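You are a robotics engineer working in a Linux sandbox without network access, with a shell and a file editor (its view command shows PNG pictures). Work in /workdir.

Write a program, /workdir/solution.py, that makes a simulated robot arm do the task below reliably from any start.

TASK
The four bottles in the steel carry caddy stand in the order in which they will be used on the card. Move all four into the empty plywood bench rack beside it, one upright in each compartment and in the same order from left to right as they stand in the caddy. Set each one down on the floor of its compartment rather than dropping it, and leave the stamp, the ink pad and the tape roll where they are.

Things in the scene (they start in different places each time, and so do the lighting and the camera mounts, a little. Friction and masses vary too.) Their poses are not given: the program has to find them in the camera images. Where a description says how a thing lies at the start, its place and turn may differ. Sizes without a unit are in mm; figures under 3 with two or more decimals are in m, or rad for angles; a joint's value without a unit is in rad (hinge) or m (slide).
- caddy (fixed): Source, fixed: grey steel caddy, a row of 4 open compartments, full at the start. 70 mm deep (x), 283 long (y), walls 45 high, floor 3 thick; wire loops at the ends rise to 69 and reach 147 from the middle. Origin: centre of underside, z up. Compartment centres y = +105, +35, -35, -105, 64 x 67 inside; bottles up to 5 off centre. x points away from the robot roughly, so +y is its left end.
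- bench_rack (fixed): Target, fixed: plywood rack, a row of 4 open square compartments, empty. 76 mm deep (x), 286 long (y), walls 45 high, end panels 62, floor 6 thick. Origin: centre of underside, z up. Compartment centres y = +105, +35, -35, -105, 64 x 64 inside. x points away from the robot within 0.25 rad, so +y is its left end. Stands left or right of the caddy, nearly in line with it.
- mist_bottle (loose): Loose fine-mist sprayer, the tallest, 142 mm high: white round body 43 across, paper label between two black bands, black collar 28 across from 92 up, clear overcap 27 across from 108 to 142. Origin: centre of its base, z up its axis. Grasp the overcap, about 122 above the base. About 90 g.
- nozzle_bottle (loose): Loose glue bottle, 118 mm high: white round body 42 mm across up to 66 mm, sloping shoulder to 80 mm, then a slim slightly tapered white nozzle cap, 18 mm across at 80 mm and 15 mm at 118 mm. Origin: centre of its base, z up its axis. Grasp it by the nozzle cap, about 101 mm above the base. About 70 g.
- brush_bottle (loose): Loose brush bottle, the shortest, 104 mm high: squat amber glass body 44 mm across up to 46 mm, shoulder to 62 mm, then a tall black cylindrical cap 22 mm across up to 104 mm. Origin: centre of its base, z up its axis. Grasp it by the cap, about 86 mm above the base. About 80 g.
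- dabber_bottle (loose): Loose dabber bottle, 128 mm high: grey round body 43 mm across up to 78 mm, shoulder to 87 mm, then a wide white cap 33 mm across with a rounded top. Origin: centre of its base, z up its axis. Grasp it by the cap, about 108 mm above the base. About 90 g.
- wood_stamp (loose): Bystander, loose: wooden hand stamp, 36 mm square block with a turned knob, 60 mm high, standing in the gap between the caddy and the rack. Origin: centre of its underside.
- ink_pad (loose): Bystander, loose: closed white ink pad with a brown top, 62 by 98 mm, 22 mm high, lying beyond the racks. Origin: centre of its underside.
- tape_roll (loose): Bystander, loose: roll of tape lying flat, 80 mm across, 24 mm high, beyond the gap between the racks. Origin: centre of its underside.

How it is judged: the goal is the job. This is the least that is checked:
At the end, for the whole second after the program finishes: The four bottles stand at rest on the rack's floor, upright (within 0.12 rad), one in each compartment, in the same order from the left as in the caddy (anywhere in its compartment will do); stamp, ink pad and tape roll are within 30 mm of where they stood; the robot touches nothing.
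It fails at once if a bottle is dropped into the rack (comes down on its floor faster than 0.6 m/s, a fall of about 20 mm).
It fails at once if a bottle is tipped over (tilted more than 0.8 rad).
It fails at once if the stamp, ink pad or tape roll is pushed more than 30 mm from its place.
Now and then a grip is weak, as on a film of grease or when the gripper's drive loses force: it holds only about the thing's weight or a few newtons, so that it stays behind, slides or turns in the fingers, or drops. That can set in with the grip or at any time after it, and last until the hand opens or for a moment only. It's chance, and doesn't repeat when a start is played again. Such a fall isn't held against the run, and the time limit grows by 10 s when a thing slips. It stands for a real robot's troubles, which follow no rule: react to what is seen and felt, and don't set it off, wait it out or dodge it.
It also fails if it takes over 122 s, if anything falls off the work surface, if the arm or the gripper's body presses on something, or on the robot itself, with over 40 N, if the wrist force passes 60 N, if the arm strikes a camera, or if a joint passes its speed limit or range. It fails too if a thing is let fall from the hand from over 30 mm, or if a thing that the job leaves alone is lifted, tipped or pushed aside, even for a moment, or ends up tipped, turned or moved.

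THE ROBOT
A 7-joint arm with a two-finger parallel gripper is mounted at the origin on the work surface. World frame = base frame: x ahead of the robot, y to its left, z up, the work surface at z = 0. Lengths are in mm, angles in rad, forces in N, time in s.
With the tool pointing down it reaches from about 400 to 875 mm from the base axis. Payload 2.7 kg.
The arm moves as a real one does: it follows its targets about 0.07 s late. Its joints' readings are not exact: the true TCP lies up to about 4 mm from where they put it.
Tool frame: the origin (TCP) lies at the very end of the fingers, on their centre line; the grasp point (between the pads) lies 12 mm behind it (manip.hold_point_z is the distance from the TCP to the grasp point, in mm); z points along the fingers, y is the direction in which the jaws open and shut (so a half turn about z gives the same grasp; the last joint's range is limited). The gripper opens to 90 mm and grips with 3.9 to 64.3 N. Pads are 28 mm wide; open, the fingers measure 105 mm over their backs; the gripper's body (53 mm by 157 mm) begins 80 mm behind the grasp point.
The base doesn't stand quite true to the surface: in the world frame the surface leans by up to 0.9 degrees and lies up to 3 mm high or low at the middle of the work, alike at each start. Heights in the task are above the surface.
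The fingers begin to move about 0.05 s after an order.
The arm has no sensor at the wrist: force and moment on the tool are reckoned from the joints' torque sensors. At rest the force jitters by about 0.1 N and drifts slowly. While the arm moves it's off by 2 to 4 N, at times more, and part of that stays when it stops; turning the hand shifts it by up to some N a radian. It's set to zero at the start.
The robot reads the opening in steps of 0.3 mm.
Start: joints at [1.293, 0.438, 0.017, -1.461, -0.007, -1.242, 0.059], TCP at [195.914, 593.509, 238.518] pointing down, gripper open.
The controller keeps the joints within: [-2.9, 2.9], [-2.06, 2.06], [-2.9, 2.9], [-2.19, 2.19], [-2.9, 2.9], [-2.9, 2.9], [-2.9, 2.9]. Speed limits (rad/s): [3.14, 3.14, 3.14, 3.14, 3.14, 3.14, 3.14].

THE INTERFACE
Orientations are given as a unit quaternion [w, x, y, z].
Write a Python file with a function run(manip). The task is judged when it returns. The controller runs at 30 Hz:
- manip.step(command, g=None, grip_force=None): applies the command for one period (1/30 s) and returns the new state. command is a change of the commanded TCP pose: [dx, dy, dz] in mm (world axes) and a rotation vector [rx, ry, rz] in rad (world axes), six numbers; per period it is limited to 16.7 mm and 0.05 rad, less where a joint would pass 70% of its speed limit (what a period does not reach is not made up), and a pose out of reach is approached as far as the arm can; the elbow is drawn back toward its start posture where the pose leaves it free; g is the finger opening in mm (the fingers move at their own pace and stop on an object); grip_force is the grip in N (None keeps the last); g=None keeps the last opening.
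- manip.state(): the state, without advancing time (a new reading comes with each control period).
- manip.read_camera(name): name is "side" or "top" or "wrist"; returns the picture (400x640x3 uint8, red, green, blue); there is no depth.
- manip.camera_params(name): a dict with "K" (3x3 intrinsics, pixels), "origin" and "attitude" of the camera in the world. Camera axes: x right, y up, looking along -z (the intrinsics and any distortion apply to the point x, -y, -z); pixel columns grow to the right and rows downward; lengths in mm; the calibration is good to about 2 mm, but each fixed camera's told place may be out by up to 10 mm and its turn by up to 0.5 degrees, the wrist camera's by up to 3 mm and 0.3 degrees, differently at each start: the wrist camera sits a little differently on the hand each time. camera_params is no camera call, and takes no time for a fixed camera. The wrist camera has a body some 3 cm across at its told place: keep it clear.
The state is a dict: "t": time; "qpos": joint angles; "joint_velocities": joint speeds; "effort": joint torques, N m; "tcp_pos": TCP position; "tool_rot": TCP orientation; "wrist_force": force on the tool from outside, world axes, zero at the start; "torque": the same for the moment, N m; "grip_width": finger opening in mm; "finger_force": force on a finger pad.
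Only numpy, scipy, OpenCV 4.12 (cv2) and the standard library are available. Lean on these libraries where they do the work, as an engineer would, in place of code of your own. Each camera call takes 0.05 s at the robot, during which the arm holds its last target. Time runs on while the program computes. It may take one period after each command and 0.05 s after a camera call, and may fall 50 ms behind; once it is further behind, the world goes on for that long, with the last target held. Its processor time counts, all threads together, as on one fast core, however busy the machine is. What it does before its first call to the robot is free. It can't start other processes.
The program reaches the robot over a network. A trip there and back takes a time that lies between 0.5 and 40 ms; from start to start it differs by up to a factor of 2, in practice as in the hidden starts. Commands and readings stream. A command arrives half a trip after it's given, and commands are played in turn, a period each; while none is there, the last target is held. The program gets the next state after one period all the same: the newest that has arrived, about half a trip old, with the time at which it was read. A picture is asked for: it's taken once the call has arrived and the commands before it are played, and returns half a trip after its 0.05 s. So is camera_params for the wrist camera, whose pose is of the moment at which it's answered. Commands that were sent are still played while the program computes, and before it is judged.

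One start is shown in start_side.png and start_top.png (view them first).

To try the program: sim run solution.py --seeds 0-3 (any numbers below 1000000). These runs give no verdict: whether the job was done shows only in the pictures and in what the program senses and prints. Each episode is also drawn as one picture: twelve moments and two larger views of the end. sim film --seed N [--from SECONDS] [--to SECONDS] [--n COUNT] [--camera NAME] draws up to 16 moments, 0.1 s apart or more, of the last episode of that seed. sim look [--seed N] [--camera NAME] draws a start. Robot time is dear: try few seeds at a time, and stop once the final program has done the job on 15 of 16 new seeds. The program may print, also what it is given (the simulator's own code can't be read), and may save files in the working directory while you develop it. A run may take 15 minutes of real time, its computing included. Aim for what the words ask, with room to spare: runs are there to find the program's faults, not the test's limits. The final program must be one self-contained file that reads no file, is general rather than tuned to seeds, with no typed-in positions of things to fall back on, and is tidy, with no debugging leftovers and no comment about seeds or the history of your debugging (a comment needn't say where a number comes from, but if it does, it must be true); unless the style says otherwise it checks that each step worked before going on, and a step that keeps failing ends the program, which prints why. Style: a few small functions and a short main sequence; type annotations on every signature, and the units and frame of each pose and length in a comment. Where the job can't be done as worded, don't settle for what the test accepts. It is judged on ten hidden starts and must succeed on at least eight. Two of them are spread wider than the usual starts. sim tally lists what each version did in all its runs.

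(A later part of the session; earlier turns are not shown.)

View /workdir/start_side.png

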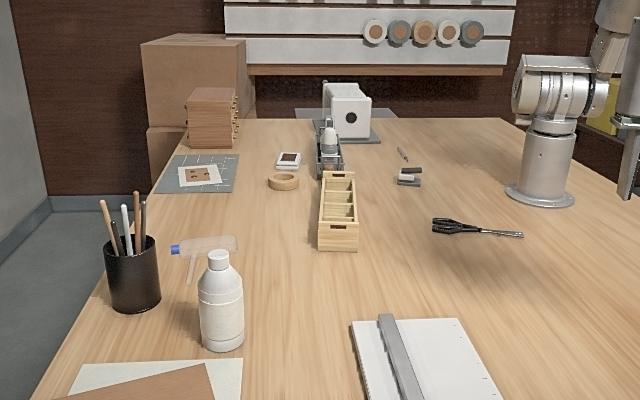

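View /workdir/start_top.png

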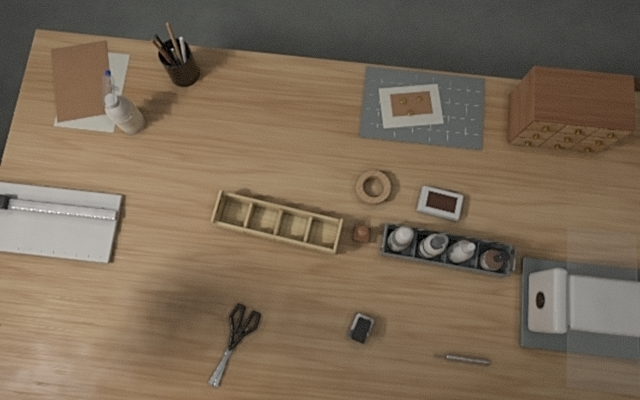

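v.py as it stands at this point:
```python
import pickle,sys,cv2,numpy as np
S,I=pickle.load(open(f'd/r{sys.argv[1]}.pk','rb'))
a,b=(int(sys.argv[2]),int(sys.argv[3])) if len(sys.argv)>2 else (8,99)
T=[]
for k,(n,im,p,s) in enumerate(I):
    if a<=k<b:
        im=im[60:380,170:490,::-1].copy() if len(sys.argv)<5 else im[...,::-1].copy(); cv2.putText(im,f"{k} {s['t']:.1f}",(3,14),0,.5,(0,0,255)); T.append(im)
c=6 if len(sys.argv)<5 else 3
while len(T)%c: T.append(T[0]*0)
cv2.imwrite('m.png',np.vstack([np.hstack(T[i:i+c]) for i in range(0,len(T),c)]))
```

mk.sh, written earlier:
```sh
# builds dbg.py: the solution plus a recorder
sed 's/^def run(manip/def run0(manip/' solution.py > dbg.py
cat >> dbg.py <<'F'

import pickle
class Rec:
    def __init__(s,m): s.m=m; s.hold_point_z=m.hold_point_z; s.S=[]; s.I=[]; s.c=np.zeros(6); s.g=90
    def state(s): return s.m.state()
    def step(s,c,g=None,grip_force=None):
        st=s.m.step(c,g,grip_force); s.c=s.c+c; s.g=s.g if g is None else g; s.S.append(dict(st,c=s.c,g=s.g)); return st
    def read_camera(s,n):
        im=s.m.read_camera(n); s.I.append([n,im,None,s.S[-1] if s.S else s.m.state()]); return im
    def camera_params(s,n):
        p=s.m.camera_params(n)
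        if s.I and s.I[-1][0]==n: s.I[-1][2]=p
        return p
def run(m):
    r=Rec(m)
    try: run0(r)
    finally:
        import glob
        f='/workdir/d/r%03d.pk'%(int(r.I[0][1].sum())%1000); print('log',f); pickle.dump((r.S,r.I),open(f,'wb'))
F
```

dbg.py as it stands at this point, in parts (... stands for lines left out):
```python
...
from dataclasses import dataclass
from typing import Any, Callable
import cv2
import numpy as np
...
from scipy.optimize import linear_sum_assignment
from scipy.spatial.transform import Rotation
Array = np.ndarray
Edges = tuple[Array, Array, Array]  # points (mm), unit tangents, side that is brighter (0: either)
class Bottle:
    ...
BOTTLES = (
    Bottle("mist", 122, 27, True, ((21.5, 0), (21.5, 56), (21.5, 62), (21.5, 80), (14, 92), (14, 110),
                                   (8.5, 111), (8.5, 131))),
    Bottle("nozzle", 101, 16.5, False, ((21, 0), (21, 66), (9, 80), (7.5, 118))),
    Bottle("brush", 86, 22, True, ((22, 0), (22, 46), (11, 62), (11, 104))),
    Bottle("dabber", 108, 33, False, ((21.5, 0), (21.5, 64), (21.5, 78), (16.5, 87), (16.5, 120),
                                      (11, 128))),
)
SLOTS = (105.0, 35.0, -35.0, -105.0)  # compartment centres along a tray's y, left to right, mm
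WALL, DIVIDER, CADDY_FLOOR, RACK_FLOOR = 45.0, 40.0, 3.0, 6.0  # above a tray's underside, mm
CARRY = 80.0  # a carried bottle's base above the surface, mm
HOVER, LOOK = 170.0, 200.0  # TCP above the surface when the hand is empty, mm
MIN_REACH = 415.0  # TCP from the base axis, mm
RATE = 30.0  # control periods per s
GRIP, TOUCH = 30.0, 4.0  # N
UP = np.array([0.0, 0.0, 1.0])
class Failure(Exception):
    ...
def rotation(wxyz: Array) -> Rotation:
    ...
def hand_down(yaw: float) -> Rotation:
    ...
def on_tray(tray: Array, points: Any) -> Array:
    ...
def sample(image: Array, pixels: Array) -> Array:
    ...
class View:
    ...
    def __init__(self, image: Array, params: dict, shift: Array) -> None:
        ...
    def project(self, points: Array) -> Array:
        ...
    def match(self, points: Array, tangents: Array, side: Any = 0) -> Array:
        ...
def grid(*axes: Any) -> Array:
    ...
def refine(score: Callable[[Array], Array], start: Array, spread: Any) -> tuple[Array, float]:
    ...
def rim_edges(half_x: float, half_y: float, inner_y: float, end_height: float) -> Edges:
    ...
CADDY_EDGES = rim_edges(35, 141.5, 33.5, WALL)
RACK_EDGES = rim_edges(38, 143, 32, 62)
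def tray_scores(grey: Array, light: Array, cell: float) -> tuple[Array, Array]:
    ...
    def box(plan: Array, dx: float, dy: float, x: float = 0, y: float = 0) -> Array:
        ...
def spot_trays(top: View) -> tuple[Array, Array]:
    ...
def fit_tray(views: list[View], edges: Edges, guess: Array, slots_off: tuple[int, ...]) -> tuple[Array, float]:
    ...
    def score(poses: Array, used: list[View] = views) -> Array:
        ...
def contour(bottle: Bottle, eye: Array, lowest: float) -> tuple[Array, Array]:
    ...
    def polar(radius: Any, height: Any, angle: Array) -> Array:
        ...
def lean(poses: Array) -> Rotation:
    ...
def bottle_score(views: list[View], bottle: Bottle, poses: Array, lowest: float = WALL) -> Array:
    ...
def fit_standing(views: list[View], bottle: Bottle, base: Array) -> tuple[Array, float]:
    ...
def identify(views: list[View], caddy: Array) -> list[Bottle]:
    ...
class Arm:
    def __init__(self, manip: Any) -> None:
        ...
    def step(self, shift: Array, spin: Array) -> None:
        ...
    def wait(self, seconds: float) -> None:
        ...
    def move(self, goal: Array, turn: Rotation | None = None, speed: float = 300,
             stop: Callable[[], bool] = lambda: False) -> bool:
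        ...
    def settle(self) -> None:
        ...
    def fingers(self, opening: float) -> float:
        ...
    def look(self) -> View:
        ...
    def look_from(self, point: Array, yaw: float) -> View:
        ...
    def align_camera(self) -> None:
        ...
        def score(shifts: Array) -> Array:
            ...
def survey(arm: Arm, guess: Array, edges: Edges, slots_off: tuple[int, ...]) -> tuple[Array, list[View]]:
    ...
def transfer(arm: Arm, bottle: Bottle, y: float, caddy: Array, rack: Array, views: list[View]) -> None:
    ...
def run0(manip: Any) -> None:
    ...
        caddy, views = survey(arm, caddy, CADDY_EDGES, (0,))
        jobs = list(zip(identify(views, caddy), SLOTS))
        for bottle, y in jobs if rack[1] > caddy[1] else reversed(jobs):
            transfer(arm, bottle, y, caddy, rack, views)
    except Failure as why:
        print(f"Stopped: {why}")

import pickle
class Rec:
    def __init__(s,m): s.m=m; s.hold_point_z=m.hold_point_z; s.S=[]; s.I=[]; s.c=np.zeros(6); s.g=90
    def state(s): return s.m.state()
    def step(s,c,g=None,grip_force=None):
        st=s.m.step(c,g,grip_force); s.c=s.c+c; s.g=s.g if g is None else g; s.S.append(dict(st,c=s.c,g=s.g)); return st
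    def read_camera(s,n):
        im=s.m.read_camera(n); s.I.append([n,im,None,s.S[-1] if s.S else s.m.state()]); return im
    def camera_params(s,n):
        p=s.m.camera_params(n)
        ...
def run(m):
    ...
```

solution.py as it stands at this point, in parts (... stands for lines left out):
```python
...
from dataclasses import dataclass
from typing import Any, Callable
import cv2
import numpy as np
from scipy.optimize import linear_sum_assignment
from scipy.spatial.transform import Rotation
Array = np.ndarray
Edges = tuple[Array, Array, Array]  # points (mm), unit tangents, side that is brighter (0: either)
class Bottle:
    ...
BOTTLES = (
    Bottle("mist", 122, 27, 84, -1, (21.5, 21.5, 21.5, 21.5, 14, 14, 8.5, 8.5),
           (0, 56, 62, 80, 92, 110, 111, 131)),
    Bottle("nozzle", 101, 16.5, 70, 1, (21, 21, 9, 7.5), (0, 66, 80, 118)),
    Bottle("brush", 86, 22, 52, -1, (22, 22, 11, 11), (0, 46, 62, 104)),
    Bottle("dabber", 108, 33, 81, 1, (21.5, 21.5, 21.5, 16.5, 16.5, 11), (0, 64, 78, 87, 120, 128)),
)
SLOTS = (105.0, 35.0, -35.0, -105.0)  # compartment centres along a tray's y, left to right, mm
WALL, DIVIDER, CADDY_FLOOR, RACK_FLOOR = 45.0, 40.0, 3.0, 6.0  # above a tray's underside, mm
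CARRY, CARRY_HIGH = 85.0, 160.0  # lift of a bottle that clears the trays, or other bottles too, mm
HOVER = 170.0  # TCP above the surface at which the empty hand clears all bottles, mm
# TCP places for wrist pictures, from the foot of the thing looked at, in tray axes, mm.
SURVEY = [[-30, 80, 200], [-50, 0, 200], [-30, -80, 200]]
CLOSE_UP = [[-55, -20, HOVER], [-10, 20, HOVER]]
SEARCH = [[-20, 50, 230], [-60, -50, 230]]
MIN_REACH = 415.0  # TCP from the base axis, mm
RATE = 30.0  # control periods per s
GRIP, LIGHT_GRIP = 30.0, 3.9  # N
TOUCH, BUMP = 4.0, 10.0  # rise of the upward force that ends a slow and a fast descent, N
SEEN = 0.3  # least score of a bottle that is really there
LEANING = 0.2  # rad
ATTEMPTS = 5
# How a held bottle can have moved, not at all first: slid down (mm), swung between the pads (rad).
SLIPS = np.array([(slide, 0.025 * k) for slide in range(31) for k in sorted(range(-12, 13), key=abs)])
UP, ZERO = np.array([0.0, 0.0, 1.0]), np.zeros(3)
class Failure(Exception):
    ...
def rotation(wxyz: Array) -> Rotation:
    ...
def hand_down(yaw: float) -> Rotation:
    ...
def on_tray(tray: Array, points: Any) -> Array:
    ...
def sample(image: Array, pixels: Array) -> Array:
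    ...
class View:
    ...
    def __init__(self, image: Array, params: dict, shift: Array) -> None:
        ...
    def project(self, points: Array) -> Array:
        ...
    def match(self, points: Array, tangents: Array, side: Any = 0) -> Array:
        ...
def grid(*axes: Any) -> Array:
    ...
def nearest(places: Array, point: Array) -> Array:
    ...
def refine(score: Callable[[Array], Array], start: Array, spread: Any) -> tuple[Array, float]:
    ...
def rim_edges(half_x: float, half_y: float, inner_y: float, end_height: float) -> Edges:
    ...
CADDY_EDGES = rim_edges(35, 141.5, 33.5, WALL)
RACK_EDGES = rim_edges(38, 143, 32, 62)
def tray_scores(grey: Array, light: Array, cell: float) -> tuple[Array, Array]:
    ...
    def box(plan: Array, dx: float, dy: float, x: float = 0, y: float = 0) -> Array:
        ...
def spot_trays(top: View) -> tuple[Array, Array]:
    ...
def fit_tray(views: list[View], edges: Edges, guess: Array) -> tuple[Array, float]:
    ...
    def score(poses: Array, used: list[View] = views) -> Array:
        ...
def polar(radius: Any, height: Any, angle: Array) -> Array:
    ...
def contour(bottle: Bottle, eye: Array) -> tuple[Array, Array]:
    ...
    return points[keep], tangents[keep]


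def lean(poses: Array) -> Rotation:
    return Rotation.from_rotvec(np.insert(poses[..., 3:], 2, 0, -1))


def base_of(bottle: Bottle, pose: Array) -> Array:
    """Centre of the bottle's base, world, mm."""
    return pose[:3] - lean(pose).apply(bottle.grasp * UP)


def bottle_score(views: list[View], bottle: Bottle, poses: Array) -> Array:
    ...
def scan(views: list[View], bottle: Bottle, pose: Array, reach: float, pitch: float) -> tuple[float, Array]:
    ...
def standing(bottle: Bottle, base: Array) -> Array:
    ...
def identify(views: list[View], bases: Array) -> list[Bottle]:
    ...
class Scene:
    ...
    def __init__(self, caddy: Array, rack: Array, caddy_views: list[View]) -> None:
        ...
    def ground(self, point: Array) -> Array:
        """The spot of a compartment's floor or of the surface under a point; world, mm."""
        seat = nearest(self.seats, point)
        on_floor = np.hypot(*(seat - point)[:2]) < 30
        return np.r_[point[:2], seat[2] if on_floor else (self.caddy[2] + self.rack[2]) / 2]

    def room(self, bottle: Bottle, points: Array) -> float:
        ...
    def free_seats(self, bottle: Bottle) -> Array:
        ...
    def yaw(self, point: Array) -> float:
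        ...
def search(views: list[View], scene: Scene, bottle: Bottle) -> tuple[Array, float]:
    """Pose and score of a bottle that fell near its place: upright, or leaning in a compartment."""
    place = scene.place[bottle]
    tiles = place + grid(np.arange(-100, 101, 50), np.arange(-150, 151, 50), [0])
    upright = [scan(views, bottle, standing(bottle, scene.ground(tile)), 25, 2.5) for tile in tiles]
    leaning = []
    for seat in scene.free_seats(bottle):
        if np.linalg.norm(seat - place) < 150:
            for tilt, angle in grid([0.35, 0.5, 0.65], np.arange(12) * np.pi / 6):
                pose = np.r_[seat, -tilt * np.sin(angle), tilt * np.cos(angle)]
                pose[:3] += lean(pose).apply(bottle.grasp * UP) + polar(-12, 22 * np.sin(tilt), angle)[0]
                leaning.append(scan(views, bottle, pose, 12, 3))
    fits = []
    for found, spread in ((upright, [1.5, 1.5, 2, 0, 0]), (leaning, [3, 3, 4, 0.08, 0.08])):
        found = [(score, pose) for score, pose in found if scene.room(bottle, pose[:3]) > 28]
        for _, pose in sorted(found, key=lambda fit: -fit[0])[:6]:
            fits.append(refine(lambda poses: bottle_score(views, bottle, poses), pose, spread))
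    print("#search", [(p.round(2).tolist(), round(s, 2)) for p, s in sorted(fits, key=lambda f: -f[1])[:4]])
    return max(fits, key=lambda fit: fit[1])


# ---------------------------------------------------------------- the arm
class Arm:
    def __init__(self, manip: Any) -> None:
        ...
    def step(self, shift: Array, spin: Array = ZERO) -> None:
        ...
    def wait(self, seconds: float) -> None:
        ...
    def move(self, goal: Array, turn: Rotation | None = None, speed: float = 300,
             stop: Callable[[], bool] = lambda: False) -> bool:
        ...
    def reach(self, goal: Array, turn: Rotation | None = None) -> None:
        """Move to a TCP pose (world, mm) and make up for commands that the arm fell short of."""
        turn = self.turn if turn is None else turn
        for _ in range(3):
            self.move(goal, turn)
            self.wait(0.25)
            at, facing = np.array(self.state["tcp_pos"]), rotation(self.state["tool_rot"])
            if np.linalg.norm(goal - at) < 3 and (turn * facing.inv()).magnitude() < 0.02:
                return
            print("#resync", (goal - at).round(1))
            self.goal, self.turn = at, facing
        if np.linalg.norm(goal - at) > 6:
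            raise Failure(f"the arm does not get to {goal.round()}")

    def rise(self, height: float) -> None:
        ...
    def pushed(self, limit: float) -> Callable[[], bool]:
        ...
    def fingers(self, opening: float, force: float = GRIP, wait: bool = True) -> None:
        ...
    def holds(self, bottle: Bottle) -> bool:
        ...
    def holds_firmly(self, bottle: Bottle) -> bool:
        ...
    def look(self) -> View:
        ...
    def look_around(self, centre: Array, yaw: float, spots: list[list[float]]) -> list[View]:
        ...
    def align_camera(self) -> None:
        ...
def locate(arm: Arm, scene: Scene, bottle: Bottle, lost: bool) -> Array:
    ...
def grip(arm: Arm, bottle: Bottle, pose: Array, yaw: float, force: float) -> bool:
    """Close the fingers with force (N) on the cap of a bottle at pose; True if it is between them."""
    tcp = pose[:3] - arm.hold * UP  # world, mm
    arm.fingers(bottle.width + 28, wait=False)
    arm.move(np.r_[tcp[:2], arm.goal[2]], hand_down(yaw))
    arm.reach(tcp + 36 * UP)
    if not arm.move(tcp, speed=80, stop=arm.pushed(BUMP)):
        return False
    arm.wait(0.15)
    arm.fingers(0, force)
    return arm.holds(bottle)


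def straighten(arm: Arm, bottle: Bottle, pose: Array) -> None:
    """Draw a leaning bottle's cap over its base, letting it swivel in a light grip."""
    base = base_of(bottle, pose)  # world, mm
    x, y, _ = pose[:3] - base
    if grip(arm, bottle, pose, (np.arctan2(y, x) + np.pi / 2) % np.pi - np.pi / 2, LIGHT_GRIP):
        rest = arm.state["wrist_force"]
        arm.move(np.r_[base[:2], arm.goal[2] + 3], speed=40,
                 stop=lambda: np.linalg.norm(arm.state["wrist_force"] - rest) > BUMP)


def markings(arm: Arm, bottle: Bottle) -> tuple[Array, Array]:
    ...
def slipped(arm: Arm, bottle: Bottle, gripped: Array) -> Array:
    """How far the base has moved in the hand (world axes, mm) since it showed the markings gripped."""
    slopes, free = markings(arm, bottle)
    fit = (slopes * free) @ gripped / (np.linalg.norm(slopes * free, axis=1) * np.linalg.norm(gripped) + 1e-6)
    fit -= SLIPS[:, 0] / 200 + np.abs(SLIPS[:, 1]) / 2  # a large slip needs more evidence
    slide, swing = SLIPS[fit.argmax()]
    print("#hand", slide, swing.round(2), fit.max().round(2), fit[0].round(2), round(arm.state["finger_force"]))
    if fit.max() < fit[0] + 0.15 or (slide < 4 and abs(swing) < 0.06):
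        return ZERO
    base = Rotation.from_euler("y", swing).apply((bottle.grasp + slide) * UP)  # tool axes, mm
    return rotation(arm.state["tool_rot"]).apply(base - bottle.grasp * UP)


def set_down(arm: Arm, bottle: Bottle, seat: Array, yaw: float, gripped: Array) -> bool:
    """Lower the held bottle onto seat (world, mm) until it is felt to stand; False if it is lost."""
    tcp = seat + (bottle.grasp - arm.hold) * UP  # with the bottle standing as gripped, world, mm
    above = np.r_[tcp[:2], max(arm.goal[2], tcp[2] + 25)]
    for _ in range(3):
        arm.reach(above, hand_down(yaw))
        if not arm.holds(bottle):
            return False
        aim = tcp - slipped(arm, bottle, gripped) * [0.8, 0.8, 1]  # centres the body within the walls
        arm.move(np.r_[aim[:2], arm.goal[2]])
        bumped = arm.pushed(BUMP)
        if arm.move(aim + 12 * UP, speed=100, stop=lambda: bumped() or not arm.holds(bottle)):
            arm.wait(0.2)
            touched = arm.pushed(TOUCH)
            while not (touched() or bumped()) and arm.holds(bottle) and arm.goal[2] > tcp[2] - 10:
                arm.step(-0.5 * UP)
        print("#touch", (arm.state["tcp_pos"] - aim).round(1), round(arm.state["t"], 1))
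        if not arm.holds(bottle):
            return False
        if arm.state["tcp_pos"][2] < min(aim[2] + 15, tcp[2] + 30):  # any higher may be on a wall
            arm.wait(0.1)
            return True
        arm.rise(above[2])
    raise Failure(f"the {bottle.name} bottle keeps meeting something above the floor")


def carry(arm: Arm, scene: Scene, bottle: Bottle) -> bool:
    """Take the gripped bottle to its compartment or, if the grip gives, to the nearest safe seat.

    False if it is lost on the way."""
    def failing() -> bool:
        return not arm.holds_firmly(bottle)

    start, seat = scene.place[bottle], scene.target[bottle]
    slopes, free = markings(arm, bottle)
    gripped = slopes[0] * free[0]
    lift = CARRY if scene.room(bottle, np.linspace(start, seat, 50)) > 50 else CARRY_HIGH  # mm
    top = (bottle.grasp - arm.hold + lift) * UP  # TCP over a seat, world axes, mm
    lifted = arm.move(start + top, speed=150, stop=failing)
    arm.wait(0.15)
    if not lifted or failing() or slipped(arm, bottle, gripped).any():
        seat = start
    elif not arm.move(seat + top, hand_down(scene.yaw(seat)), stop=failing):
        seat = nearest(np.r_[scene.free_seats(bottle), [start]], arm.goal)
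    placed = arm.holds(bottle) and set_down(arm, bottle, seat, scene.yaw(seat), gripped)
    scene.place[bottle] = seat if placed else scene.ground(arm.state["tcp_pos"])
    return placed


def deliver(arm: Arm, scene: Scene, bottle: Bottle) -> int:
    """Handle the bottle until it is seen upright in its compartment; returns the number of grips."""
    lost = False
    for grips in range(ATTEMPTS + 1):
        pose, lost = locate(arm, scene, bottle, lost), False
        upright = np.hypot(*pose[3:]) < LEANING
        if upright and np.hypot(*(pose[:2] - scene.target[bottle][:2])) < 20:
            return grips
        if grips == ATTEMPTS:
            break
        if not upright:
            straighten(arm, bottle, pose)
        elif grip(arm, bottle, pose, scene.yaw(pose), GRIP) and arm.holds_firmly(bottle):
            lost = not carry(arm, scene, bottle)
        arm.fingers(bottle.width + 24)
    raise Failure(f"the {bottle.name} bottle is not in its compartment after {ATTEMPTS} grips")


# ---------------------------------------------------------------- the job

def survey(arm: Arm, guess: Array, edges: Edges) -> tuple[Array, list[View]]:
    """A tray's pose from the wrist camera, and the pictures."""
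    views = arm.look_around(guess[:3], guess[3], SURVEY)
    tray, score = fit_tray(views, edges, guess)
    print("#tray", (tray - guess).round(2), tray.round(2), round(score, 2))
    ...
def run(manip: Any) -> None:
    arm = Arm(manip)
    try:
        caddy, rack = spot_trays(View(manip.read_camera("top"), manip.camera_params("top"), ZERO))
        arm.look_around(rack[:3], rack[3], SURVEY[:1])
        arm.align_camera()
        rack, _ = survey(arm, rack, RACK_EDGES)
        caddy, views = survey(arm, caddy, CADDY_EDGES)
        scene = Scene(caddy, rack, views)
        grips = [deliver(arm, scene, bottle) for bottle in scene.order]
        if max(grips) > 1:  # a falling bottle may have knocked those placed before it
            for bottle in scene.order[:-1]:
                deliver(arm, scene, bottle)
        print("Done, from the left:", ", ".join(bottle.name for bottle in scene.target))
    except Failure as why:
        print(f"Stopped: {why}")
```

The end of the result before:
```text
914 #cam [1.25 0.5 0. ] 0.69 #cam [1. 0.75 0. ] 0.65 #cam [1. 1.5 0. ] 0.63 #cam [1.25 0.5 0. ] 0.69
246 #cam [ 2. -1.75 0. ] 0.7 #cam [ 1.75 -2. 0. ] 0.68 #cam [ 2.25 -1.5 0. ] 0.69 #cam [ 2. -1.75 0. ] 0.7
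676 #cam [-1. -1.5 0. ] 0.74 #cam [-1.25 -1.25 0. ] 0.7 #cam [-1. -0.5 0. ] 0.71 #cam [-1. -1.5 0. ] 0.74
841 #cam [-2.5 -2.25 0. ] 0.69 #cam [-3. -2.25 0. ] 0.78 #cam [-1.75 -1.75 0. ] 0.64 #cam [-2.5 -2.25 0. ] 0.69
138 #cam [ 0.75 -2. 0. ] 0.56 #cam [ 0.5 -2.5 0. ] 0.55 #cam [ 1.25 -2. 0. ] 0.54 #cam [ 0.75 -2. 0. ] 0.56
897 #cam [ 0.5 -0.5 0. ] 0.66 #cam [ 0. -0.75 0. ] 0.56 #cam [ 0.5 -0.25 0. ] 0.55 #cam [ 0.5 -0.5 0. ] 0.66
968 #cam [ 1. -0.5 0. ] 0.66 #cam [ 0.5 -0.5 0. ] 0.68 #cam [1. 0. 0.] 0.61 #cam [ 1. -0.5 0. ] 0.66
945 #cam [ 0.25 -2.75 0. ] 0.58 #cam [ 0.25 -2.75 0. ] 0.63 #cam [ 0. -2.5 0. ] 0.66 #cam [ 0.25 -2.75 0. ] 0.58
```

```bash
cd /workdir; sed -i '/arm.look_around(rack\[:3\], rack\[3\], SURVEY\[:1\])/d' solution.py
python3 - <<'E'
s=open('mk.sh').read()
s=s.replace("import pickle\n","import pickle\nnp.set_printoptions(suppress=True)\nINJ=__INJ__\n")
s=s.replace("s.g=90\n","s.g=90; s.n=0; s.left=0; s.plan=None\n")
s=s.replace("        st=s.m.step(c,g,grip_force);","""        gg=g
        if g==0 and grip_force>10: s.n+=1; s.p0=s.S[-1]['tcp_pos']; s.plan=INJ.get(s.n)
        if g is None and s.plan and s.g==0 and np.linalg.norm(s.S[-1]['tcp_pos']-s.p0)>s.plan[0]:
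            s.left=s.plan[1]; s.plan=None; gg=s.S[-1]['grip_width']+2; print('INJECT',round(s.S[-1]['t'],1))
        elif s.left:
            s.left-=1
            if s.left==0 and g is None and s.g==0: gg=0
        st=s.m.step(c,gg,grip_force);""")
s+='sed -i "s/__INJ__/${1:-dict()}/" dbg.py\n'
open('mk.sh','w').write(s)
E
sh mk.sh "{1:(150,6),4:(330,6)}"; sim run dbg.py --seeds 9-10 | cut -c1-260
```

```text
seed 9: ran (27.67 s, 3.65 s of it while the program computed)
  peaks (forces smoothed over 0.04 s; joint_speed as a share of its limit): {'wrist_N': 2.69, 'joint_speed': 0.2}
  printed:
    #cam [ 0.25 -2.75  0.  ] 0.58
    #tray [-9.94 -9.15  0.43  0.02] [ 571.08 -187.1     0.43    0.14] 0.84
    #tray [-7.83 -7.08  0.43  0.02] [559.77 198.15   0.43   0.08] 0.65
    #id [[0.23, 0.15, 0.37, 0.16], [0.65, 0.2, 0.42, 0.38], [0.28, 0.45, 0.3, 0.35], [0.25, 0.3, 0.23, 0.51]]
    #loc dabber [ 1.5 -2.1] 0.63 15.4
    #hand 0.0 0.0 0.78 0.78 30
    INJECT 20.3
    Searching for the dabber bottle.
    #search [([560.08, -100.57, 107.85, 0.39, 0.26], 0.24), ([569.19, -153.99, 118.93, -0.26, 0.19], 0.21), ([577.26, -119.0, 128.29, -0.27, 0.19], 0.19), ([575.03, -210.8, 118.35, -0.35, 0.08], 0.19)]
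    Stopped: the dabber bottle is not seen standing or leaning; it may have fallen over
    log /workdir/d/r945.pk
seed 10: ran (95.11 s, 6.17 s of it while the program computed)
  peaks (forces smoothed over 0.04 s; joint_speed as a share of its limit): {'wrist_N': 13.02, 'joint_speed': 0.21}
  printed:
    #cam [1.25 0.5  0.  ] 0.78
    #resync [-1.   2.8 -1.3]
    #resync [ 0.8 -3.   0.5]
    #resync [ 0.6  3.3 -0.2]
    #resync [-0.1 -3.6  1. ]
    #tray [ 0.59 -6.25 -1.4   0.01] [527.13 146.62  -1.4   -0.02] 0.76
    #resync [ 1.   3.1 -1.4]
    #resync [-1.9 -3.6  1.1]
    #resync [ 2.3  2.9 -1.1]
    #resync [-2.5 -2.   0.8]
    #tray [ 0.48 -5.69 -1.17  0.01] [ 492.25 -225.05   -1.17   -0.08] 0.65
    #id [[0.66, 0.22, 0.49, 0.38], [0.23, 0.33, 0.19, 0.64], [0.41, 0.22, 0.55, 0.23], [0.27, 0.57, 0.25, 0.35]]
    #loc mist [ 4.2 -2.5] 0.71 16.4
    #hand 0.0 0.0 0.92 0.92 30
    INJECT 21.2
    Searching for the mist bottle.
    #search [([513.06, 40.97, 124.33, 0.0, 0.0], 0.61), ([513.09, 40.85, 123.01, 0.01, 0.0], 0.61), ([513.28, 40.99, 123.84, 0.01, 0.0], 0.6), ([513.16, 40.91, 126.24, 0.01, -0.0], 0.6)]
    #hand 0.0 0.0 0.96 0.96 36
    #hand 0.0 0.0 0.85 0.85 36
    #touch [-0.5  0.3 -1.6] 36.2
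    #loc mist [1.5 1.2] 0.64 39.5
    #loc dabber [-0.1 -1.9] 0.64 43.5
    #hand 0.0 0.0 0.83 0.83 30
    #hand 0.0 0.0 0.76 0.76 30
    #touch [-0.6  0.1  1.2] 52.2
    #loc dabber [ 0.  -0.6] 0.59 55.7
    #loc brush [ 1.3 -3.1] 0.64 59.6
    #hand 0.0 0.0 0.94 0.94 30
    INJECT 65.2
    Searching for the brush bottle.
    #search [([522.52, 108.8, 86.7, 0.0, 0.0], 0.55), ([523.83, 112.38, 92.89, 0.19, 0.1], 0.52), ([524.46, 112.24, 95.03, 0.19, 0.14], 0.52), ([527.03, 110.97, 94.14, 0.09, -0.07], 0.52)]
    #loc nozzle [-0.4 -2. ] 0.56 74.0
    #hand 0.0 0.0 0.85 0.85 30
    #hand 0.0 0.0 0.69 0.69 30
    #touch [-0.6  0.1  1.2] 82.7
    #loc nozzle [-0.2  0.4] 0.53 86.1
    #loc mist [0.  0.4] 0.65 88.7
    #loc dabber [-0.1  0.1] 0.54 91.1
    #loc brush [2.1 0.8] 0.59 93.6
    Done, from the left: mist, dabber, brush, nozzle
    log /workdir/d/r382.pk
seed 9 drawn, picture: /workdir/pics/film_13_9.png
seed 10 drawn, picture: /workdir/pics/film_13_10.png
2 run
```

```bash
cd /workdir; sim film --seed 9 --from 20.2 --to 21.3 --n 12 --camera wrist; python3 v.py 945 12 15 f
```

View /workdir/m.png

View /workdir/pics/film_13_10.png

```text
picture: /workdir/pics/part_1_9.png
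```

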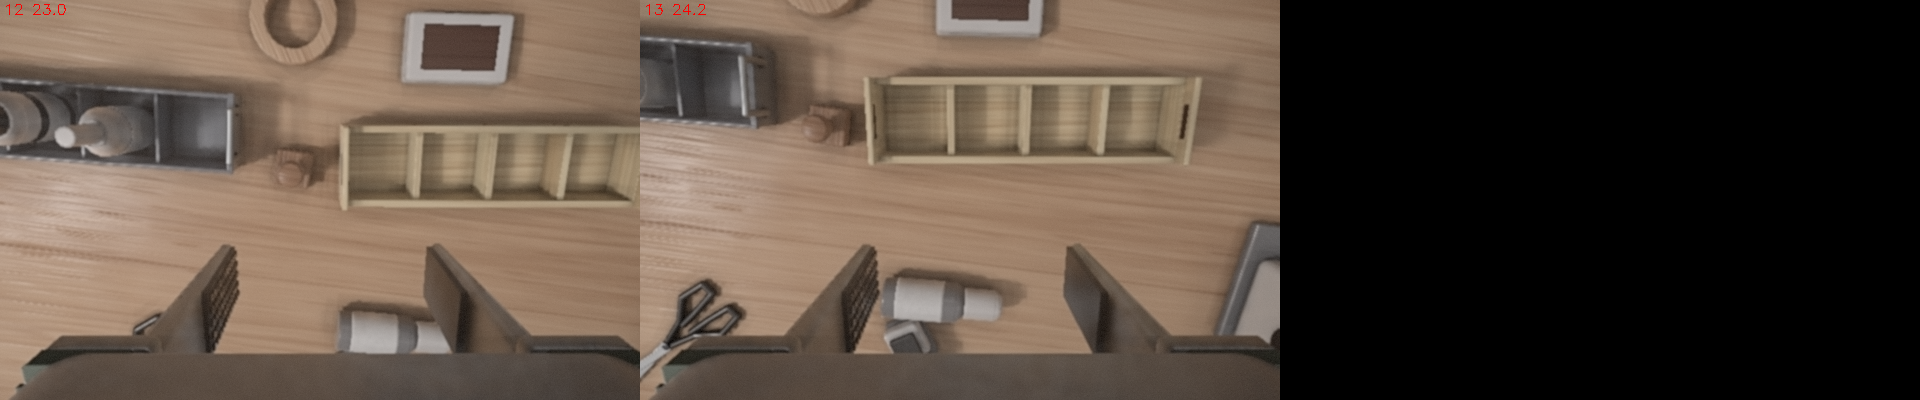

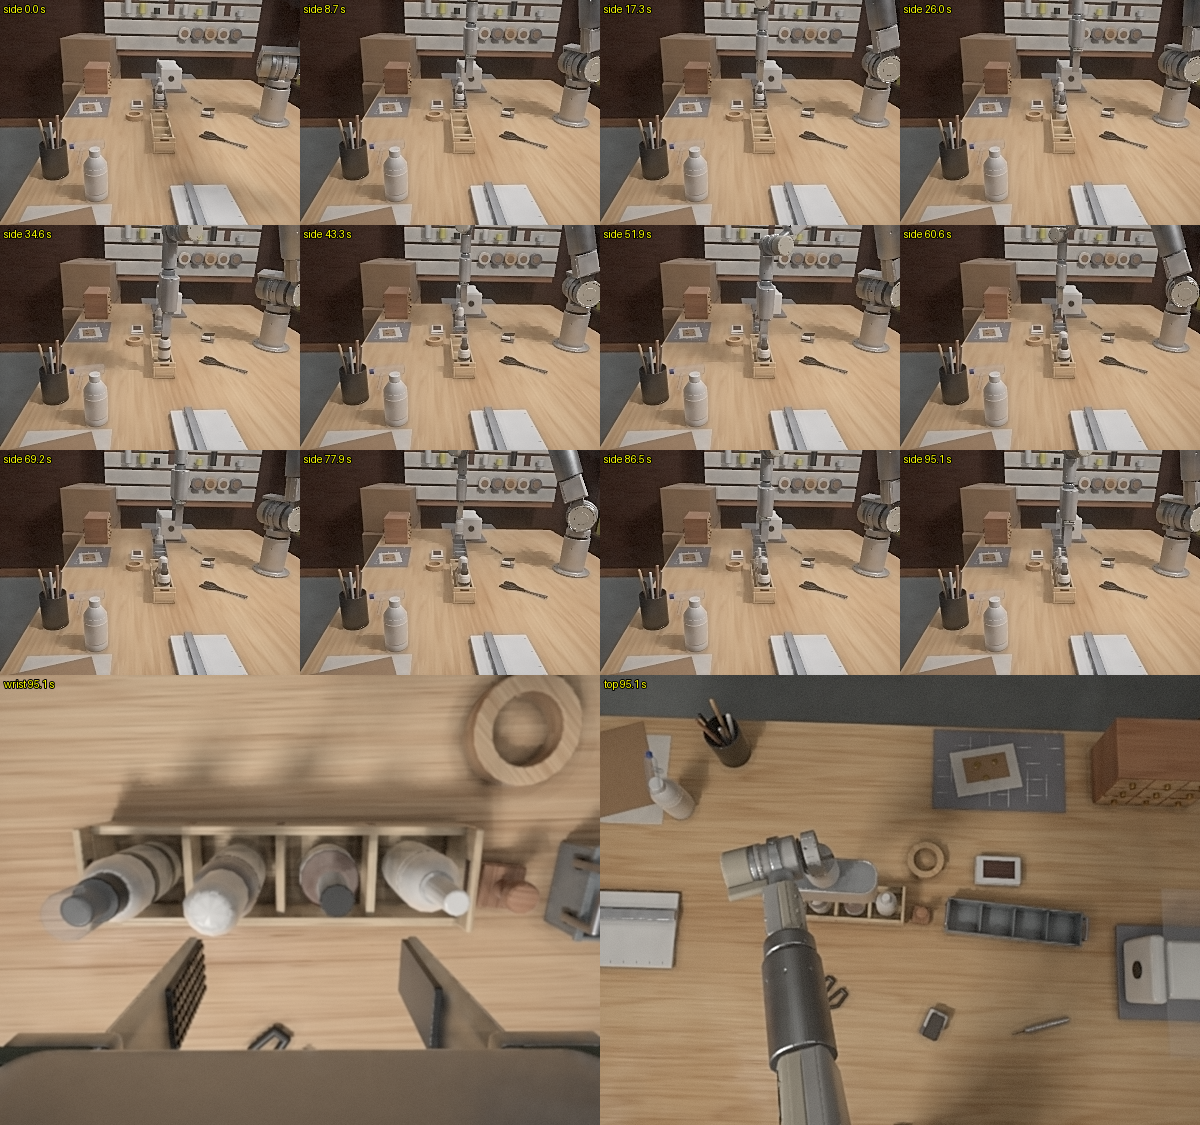

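```bash
cd /workdir; python3 - <<'E'
s=open('solution.py').read()
a=s.index("        for _ in range(3):\n            self.move(goal, turn)"); b=s.index("    def rise(")
s=s[:a]+'''        for _ in range(3):
            self.move(goal, turn)
            for pause, near in ((0.25, 2.5), (0.2, 2.5), (0.3, 4.5)):  # s, mm
                self.wait(pause)
                at, facing = np.array(self.state["tcp_pos"]), rotation(self.state["tool_rot"])
                if np.linalg.norm(goal - at) < near and (turn * facing.inv()).magnitude() < 0.02:
                    return
            print("#resync", (goal - at).round(1))
            self.goal, self.turn = at, facing
        raise Failure(f"the arm does not get to {goal.round()}")

'''+s[b:]
open('solution.py','w').write(s)
E
sh mk.sh "{}"; python3 - <<'E'
s=open('/workdir/dbg.py').read()
s=s.replace("        grips = [deliver(","""        for b,ang in ((scene.order[0],-np.sign(rack[1]-caddy[1])*np.pi/2*-1),(scene.order[2],0.0),(scene.order[3],np.pi-.6)):
            pose=locate(arm,scene,b,False); ang+=caddy[3]
            grip(arm,b,pose,(ang+np.pi/2)%np.pi-np.pi/2,LIGHT_GRIP)
            arm.move(arm.goal+polar(55,-6,np.array(ang))[0],speed=50); arm.fingers(b.width+24); print('LEANED',b.name,arm.state['t'])
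            pose=locate(arm,scene,b,True); print(pose.round(2))
            if np.hypot(*pose[3:])>LEANING:
                straighten(arm,b,pose); arm.fingers(b.width+24); print('STRAIGHT',arm.state['t']); print(locate(arm,scene,b,False).round(2))
        return
        grips = [deliver(""")
open('/workdir/lean.py','w').write(s)
E
sim run lean.py --seeds 11 | cut -c1-260
```

```text
seed 11: ran (70.83 s, 5.7 s of it while the program computed)
  peaks (forces smoothed over 0.04 s; joint_speed as a share of its limit): {'wrist_N': 8.64, 'joint_speed': 0.4}
  printed:
    #cam [ 2.   -2.25  0.  ] 0.72
    #tray [12.05 -3.7  -1.76  0.02] [552.85 287.18  -1.76  -0.16] 0.77
    #tray [10.41 -4.12 -1.62  0.02] [528.37 -98.58  -1.62  -0.1 ] 0.69
    #id [[0.26, 0.34, 0.21, 0.65], [0.64, 0.29, 0.54, 0.47], [0.42, 0.24, 0.62, 0.2], [0.22, 0.53, 0.24, 0.39]]
    #loc dabber [0.1 0.3] 0.66 12.8
    LEANED dabber 19.7583
    Searching for the dabber bottle.
    #search [([536.66, -3.57, 112.9, 0.0, 0.0], 0.63), ([536.2, -3.07, 110.64, -0.0, -0.01], 0.63), ([536.46, -3.12, 110.31, 0.03, -0.02], 0.62), ([535.06, -6.04, 105.42, 0.04, -0.04], 0.57)]
    [536.66  -3.57 112.9    0.     0.  ]
    #loc brush [-3.   0.7] 0.57 29.2
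    LEANED brush 34.3667
    Searching for the brush bottle.
    #search [([562.59, -137.71, 85.76, 0.07, 0.68], 0.62), ([562.51, -137.7, 85.38, 0.07, 0.68], 0.62), ([561.75, -137.58, 84.29, 0.08, 0.73], 0.62), ([570.11, -138.56, 76.46, 0.0, 0.0], 0.33)]
    [ 562.59 -137.71   85.76    0.07    0.68]
    STRAIGHT 44.9917
    #loc brush [ 8.8 -0.9] 0.62 47.7
    [ 517.26 -133.22   87.38    0.      0.  ]
    #loc nozzle [ 1.8 -0.7] 0.69 50.1
    LEANED nozzle 55.5917
    Searching for the nozzle bottle.
    #search [([479.36, -167.09, 95.76, -0.36, -0.53], 0.4), ([519.84, -194.09, 104.55, -0.28, -0.24], 0.36), ([519.46, -194.03, 101.93, -0.28, -0.24], 0.35), ([485.36, -173.62, 102.27, -0.19, -0.37], 0.27)]
    [ 479.36 -167.09   95.76   -0.36   -0.53]
    STRAIGHT 66.2583
    #loc nozzle [-3.  -1.6] 0.65 69.3
    [ 525.96 -202.72  102.38    0.      0.  ]
    log /workdir/d/r346.pk
seed 11 drawn, picture: /workdir/pics/film_14_11.png
1 run
```

```bash
cd /workdir; python3 v.py 346 8 30 f; python3 -c "
import cv2; a=cv2.imread('m.png'); cv2.imwrite('m.png',cv2.resize(a,None,fx=.75,fy=.75))"
```

View /workdir/m.png

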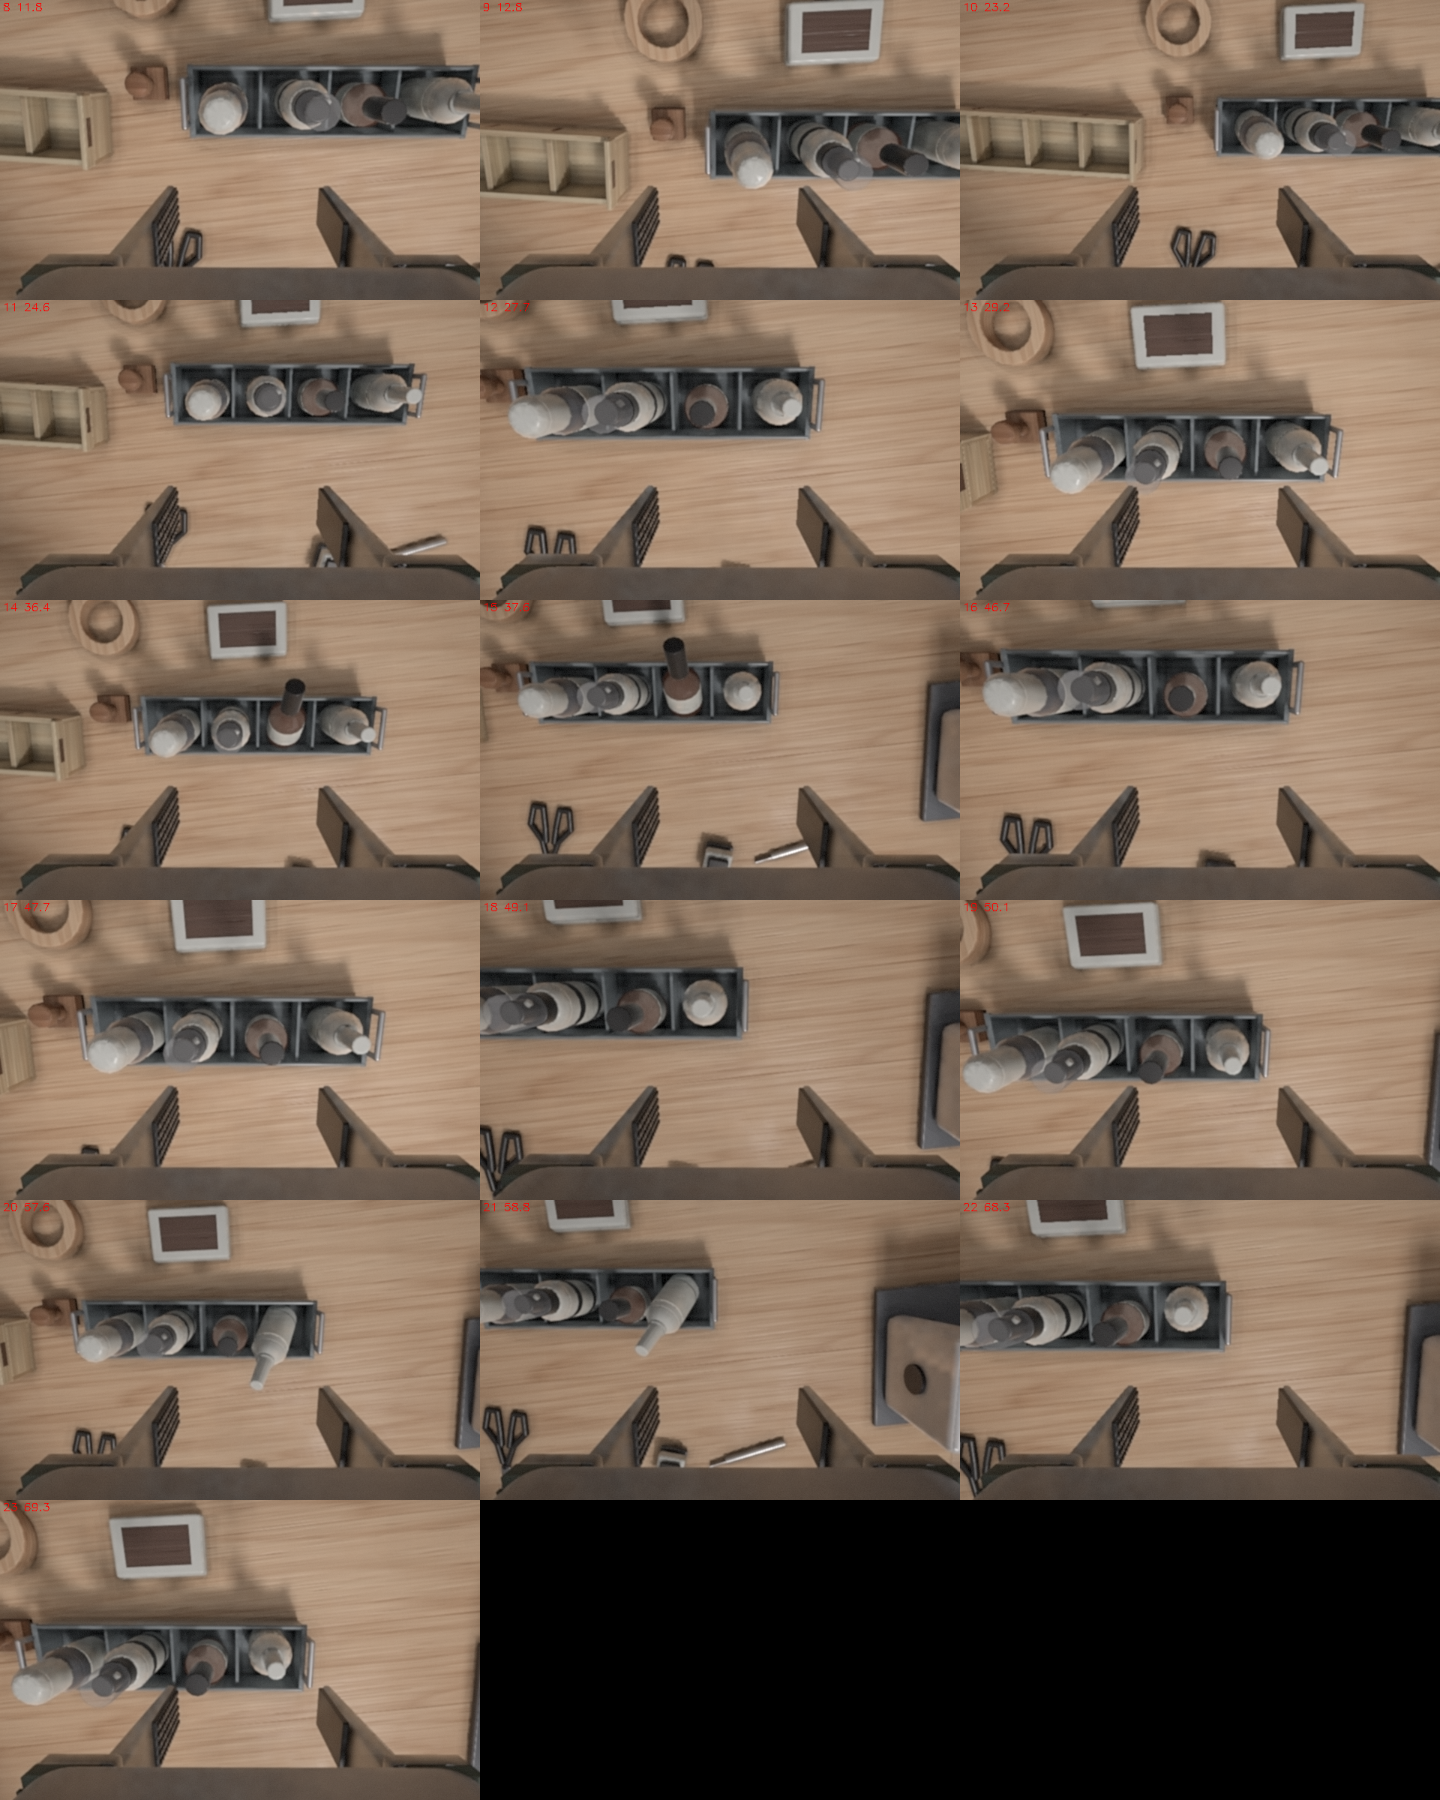

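```bash
cd /workdir; python3 - <<'E'
s=open('solution.py').read()
def R(a,b):
    global s
    assert a in s,a
    s=s.replace(a,b)
R('''        """The spot of a compartment's floor or of the surface under a point; world, mm."""
        seat = nearest(self.seats, point)
        on_floor = np.hypot(*(seat - point)[:2]) < 30
        return np.r_[point[:2], seat[2] if on_floor else (self.caddy[2] + self.rack[2]) / 2]
''','''        """The seat of the compartment under a point, or else the spot on the surface; world, mm."""
        seat = nearest(self.seats, point)
        if np.hypot(*(seat - point)[:2]) < 30:
            return seat
        return np.r_[point[:2], (self.caddy[2] + self.rack[2]) / 2]
''')
R('''    tiles = place + grid(np.arange(-100, 101, 50), np.arange(-150, 151, 50), [0])
    upright = [scan(views, bottle, standing(bottle, scene.ground(tile)), 25, 2.5) for tile in tiles]
''','''    tiles = place + grid(np.arange(-100, 101, 50), np.arange(-150, 151, 50), [0])  # world, mm
    tiles[:, 2] = [scene.ground(tile)[2] for tile in tiles]
    upright = [scan(views, bottle, standing(bottle, tile), 25, 2.5) for tile in tiles]
''')
R('''    return max(fits, key=lambda fit: fit[1])


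# ---------------------------------------------------------------- the arm''','''    pose, score = max(fits, key=lambda fit: fit[1])
    if is_upright(pose):
        return standing(bottle, np.r_[pose[:2], scene.ground(pose)[2]]), score
    return refine(lambda poses: bottle_score(views, bottle, poses), pose, [2, 2, 3, 0.05, 0.05])


# ---------------------------------------------------------------- the arm''')
R('''def base_of(''','''def is_upright(pose: Array) -> bool:
    return np.hypot(*pose[3:]) < LEANING


def base_of(''')
R('''def straighten(arm: Arm, bottle: Bottle, pose: Array) -> None:
    """Draw a leaning bottle's cap over its base, letting it swivel in a light grip."""
    base = base_of(bottle, pose)  # world, mm
    x, y, _ = pose[:3] - base
''','''def straighten(arm: Arm, bottle: Bottle, pose: Array, seat: Array) -> None:
    """Draw a leaning bottle's cap over its seat (world, mm), letting it swivel in a light grip."""
    x, y, _ = lean(pose).apply(UP)
''')
R("np.r_[base[:2], arm.goal[2] + 3]","np.r_[seat[:2], arm.goal[2] + 3]")
R("bottle.width + 28","bottle.width + GAP"); R("bottle.width + 24","bottle.width + GAP")
R("MIN_REACH =","GAP = 24.0  # by which the open fingers are wider than a cap, mm\nMIN_REACH =")
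R("TOUCH, BUMP = 4.0","TOUCH, BUMP = 5.0")
R("np.r_[tcp[:2], max(arm.goal[2], tcp[2] + 25)]","np.r_[tcp[:2], arm.goal[2]]")
R('''        if arm.move(aim + 12 * UP, speed=100, stop=''','''        near = np.r_[aim[:2], min(aim[2] + 10, arm.goal[2])]
        if arm.move(near, speed=100, stop=''')
R("< min(aim[2] + 15, tcp[2] + 30):  # any higher may be on a wall","< max(tcp[2] + 27, aim[2] + 8):  # any higher may be on a wall")
R('''        seat = start
    elif''','''        print(f"The grip on the {bottle.name} bottle gave in the lift.")
        seat = start
    elif''')
R('''        seat = nearest(np.r_[scene.free''','''        print(f"The grip on the {bottle.name} bottle gave on the way.")
        seat = nearest(np.r_[scene.free''')
R('''    base = Rotation.from_euler("y", swing)''','''    print(f"The {bottle.name} bottle has slid {slide:.0f} mm and swung {swing:.2f} rad in the fingers.")
    base = Rotation.from_euler("y", swing)''')
a=s.index("def deliver("); b=s.index("# ---------------------------------------------------------------- the job")
s=s[:a]+'''def deliver(arm: Arm, scene: Scene, bottle: Bottle) -> bool:
    """Handle the bottle until it is seen upright in its compartment; True if that took no mishap."""
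    lost = False
    for grips in range(ATTEMPTS + 1):
        pose = locate(arm, scene, bottle, lost)
        off = np.hypot(*(pose[:2] - scene.target[bottle][:2]))  # mm
        if is_upright(pose) and off < 20:
            print(f"The {bottle.name} bottle stands in the rack, {off:.1f} mm off centre.")
            return grips <= 1 and not lost
        if grips == ATTEMPTS:
            break
        lost = False
        if not is_upright(pose):
            straighten(arm, bottle, pose, scene.place[bottle])
        elif grip(arm, bottle, pose, scene.yaw(pose), GRIP) and arm.holds_firmly(bottle):
            lost = not carry(arm, scene, bottle)
        else:
            print(f"No firm grip on the {bottle.name} bottle.")
        arm.fingers(bottle.width + GAP)
    raise Failure(f"the {bottle.name} bottle is not in its compartment after {ATTEMPTS} grips")


'''+s[b:]
R('''        grips = [deliver(arm, scene, bottle) for bottle in scene.order]
        if max(grips) > 1:''','''        smooth = [deliver(arm, scene, bottle) for bottle in scene.order]
        if not all(smooth):''')
open('solution.py','w').write(s)
E
sh mk.sh "{1:(4,8),3:(40,1),5:(200,1)}"; sim run dbg.py --seeds 12 | cut -c1-260
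```

```text
seed 12: stopped at 22.98 s: the program stopped with an error, or used up its computing time (22.98 s, 1.4 s of it while the program computed)
  peaks (forces smoothed over 0.04 s; joint_speed as a share of its limit): {'wrist_N': 2.04, 'joint_speed': 0.2}
  printed:
    Traceback (most recent call last):
      File "/workdir/dbg.py", line 657, in run
        try: run0(r)
             ~~~~^^^
      File "/workdir/dbg.py", line 626, in run0
        smooth = [deliver(arm, scene, bottle) for bottle in scene.order]
                  ~~~~~~~^^^^^^^^^^^^^^^^^^^^
      File "/workdir/dbg.py", line 588, in deliver
        pose = locate(arm, scene, bottle, lost)
      File "/workdir/dbg.py", line 476, in locate
        pose, score = search(views, scene, bottle)
                      ~~~~~~^^^^^^^^^^^^^^^^^^^^^^
      File "/workdir/dbg.py", line 347, in search
        return standing(bottle, np.r_[pose[:2], scene.ground(pose)[2]]), score
                                                ~~~~~~~~~~~~^^^^^^
      File "/workdir/dbg.py", line 309, in ground
        if np.hypot(*(seat - point)[:2]) < 30:
                      ~~~~~^~~~~~~
    ValueError: operands could not be broadcast together with shapes (3,) (5,) 
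    #cam [-0.25 -1.    0.  ] 0.52
    #tray [ 2.98 -9.32  1.84  0.02] [ 500.24 -112.14    1.84   -0.13] 0.85
    #tray [  3.05 -12.52   0.18   0.02] [521.29 261.73   0.18  -0.07] 0.68
    #id [[0.65, 0.3, 0.46, 0.45], [0.29, 0.39, 0.21, 0.67], [0.28, 0.48, 0.23, 0.41], [0.45, 0.28, 0.53, 0.25]]
    #loc brush [-1.6 -2.4] 0.61 15.0
    INJECT 18.1
    The grip on the brush bottle gave in the lift.
    Searching for the brush bottle.
    #search [([507.91, 158.68, 84.94, -0.04, -0.03], 0.64), ([508.09, 158.47, 87.18, -0.04, -0.02], 0.63), ([508.59, 157.51, 88.0, 0.0, 0.0], 0.61), ([508.07, 157.7, 88.02, -0.01, -0.02], 0.61)]
    log /workdir/d/r825.pk
seed 12 drawn, picture: /workdir/pics/film_15_12.png
1 run
```

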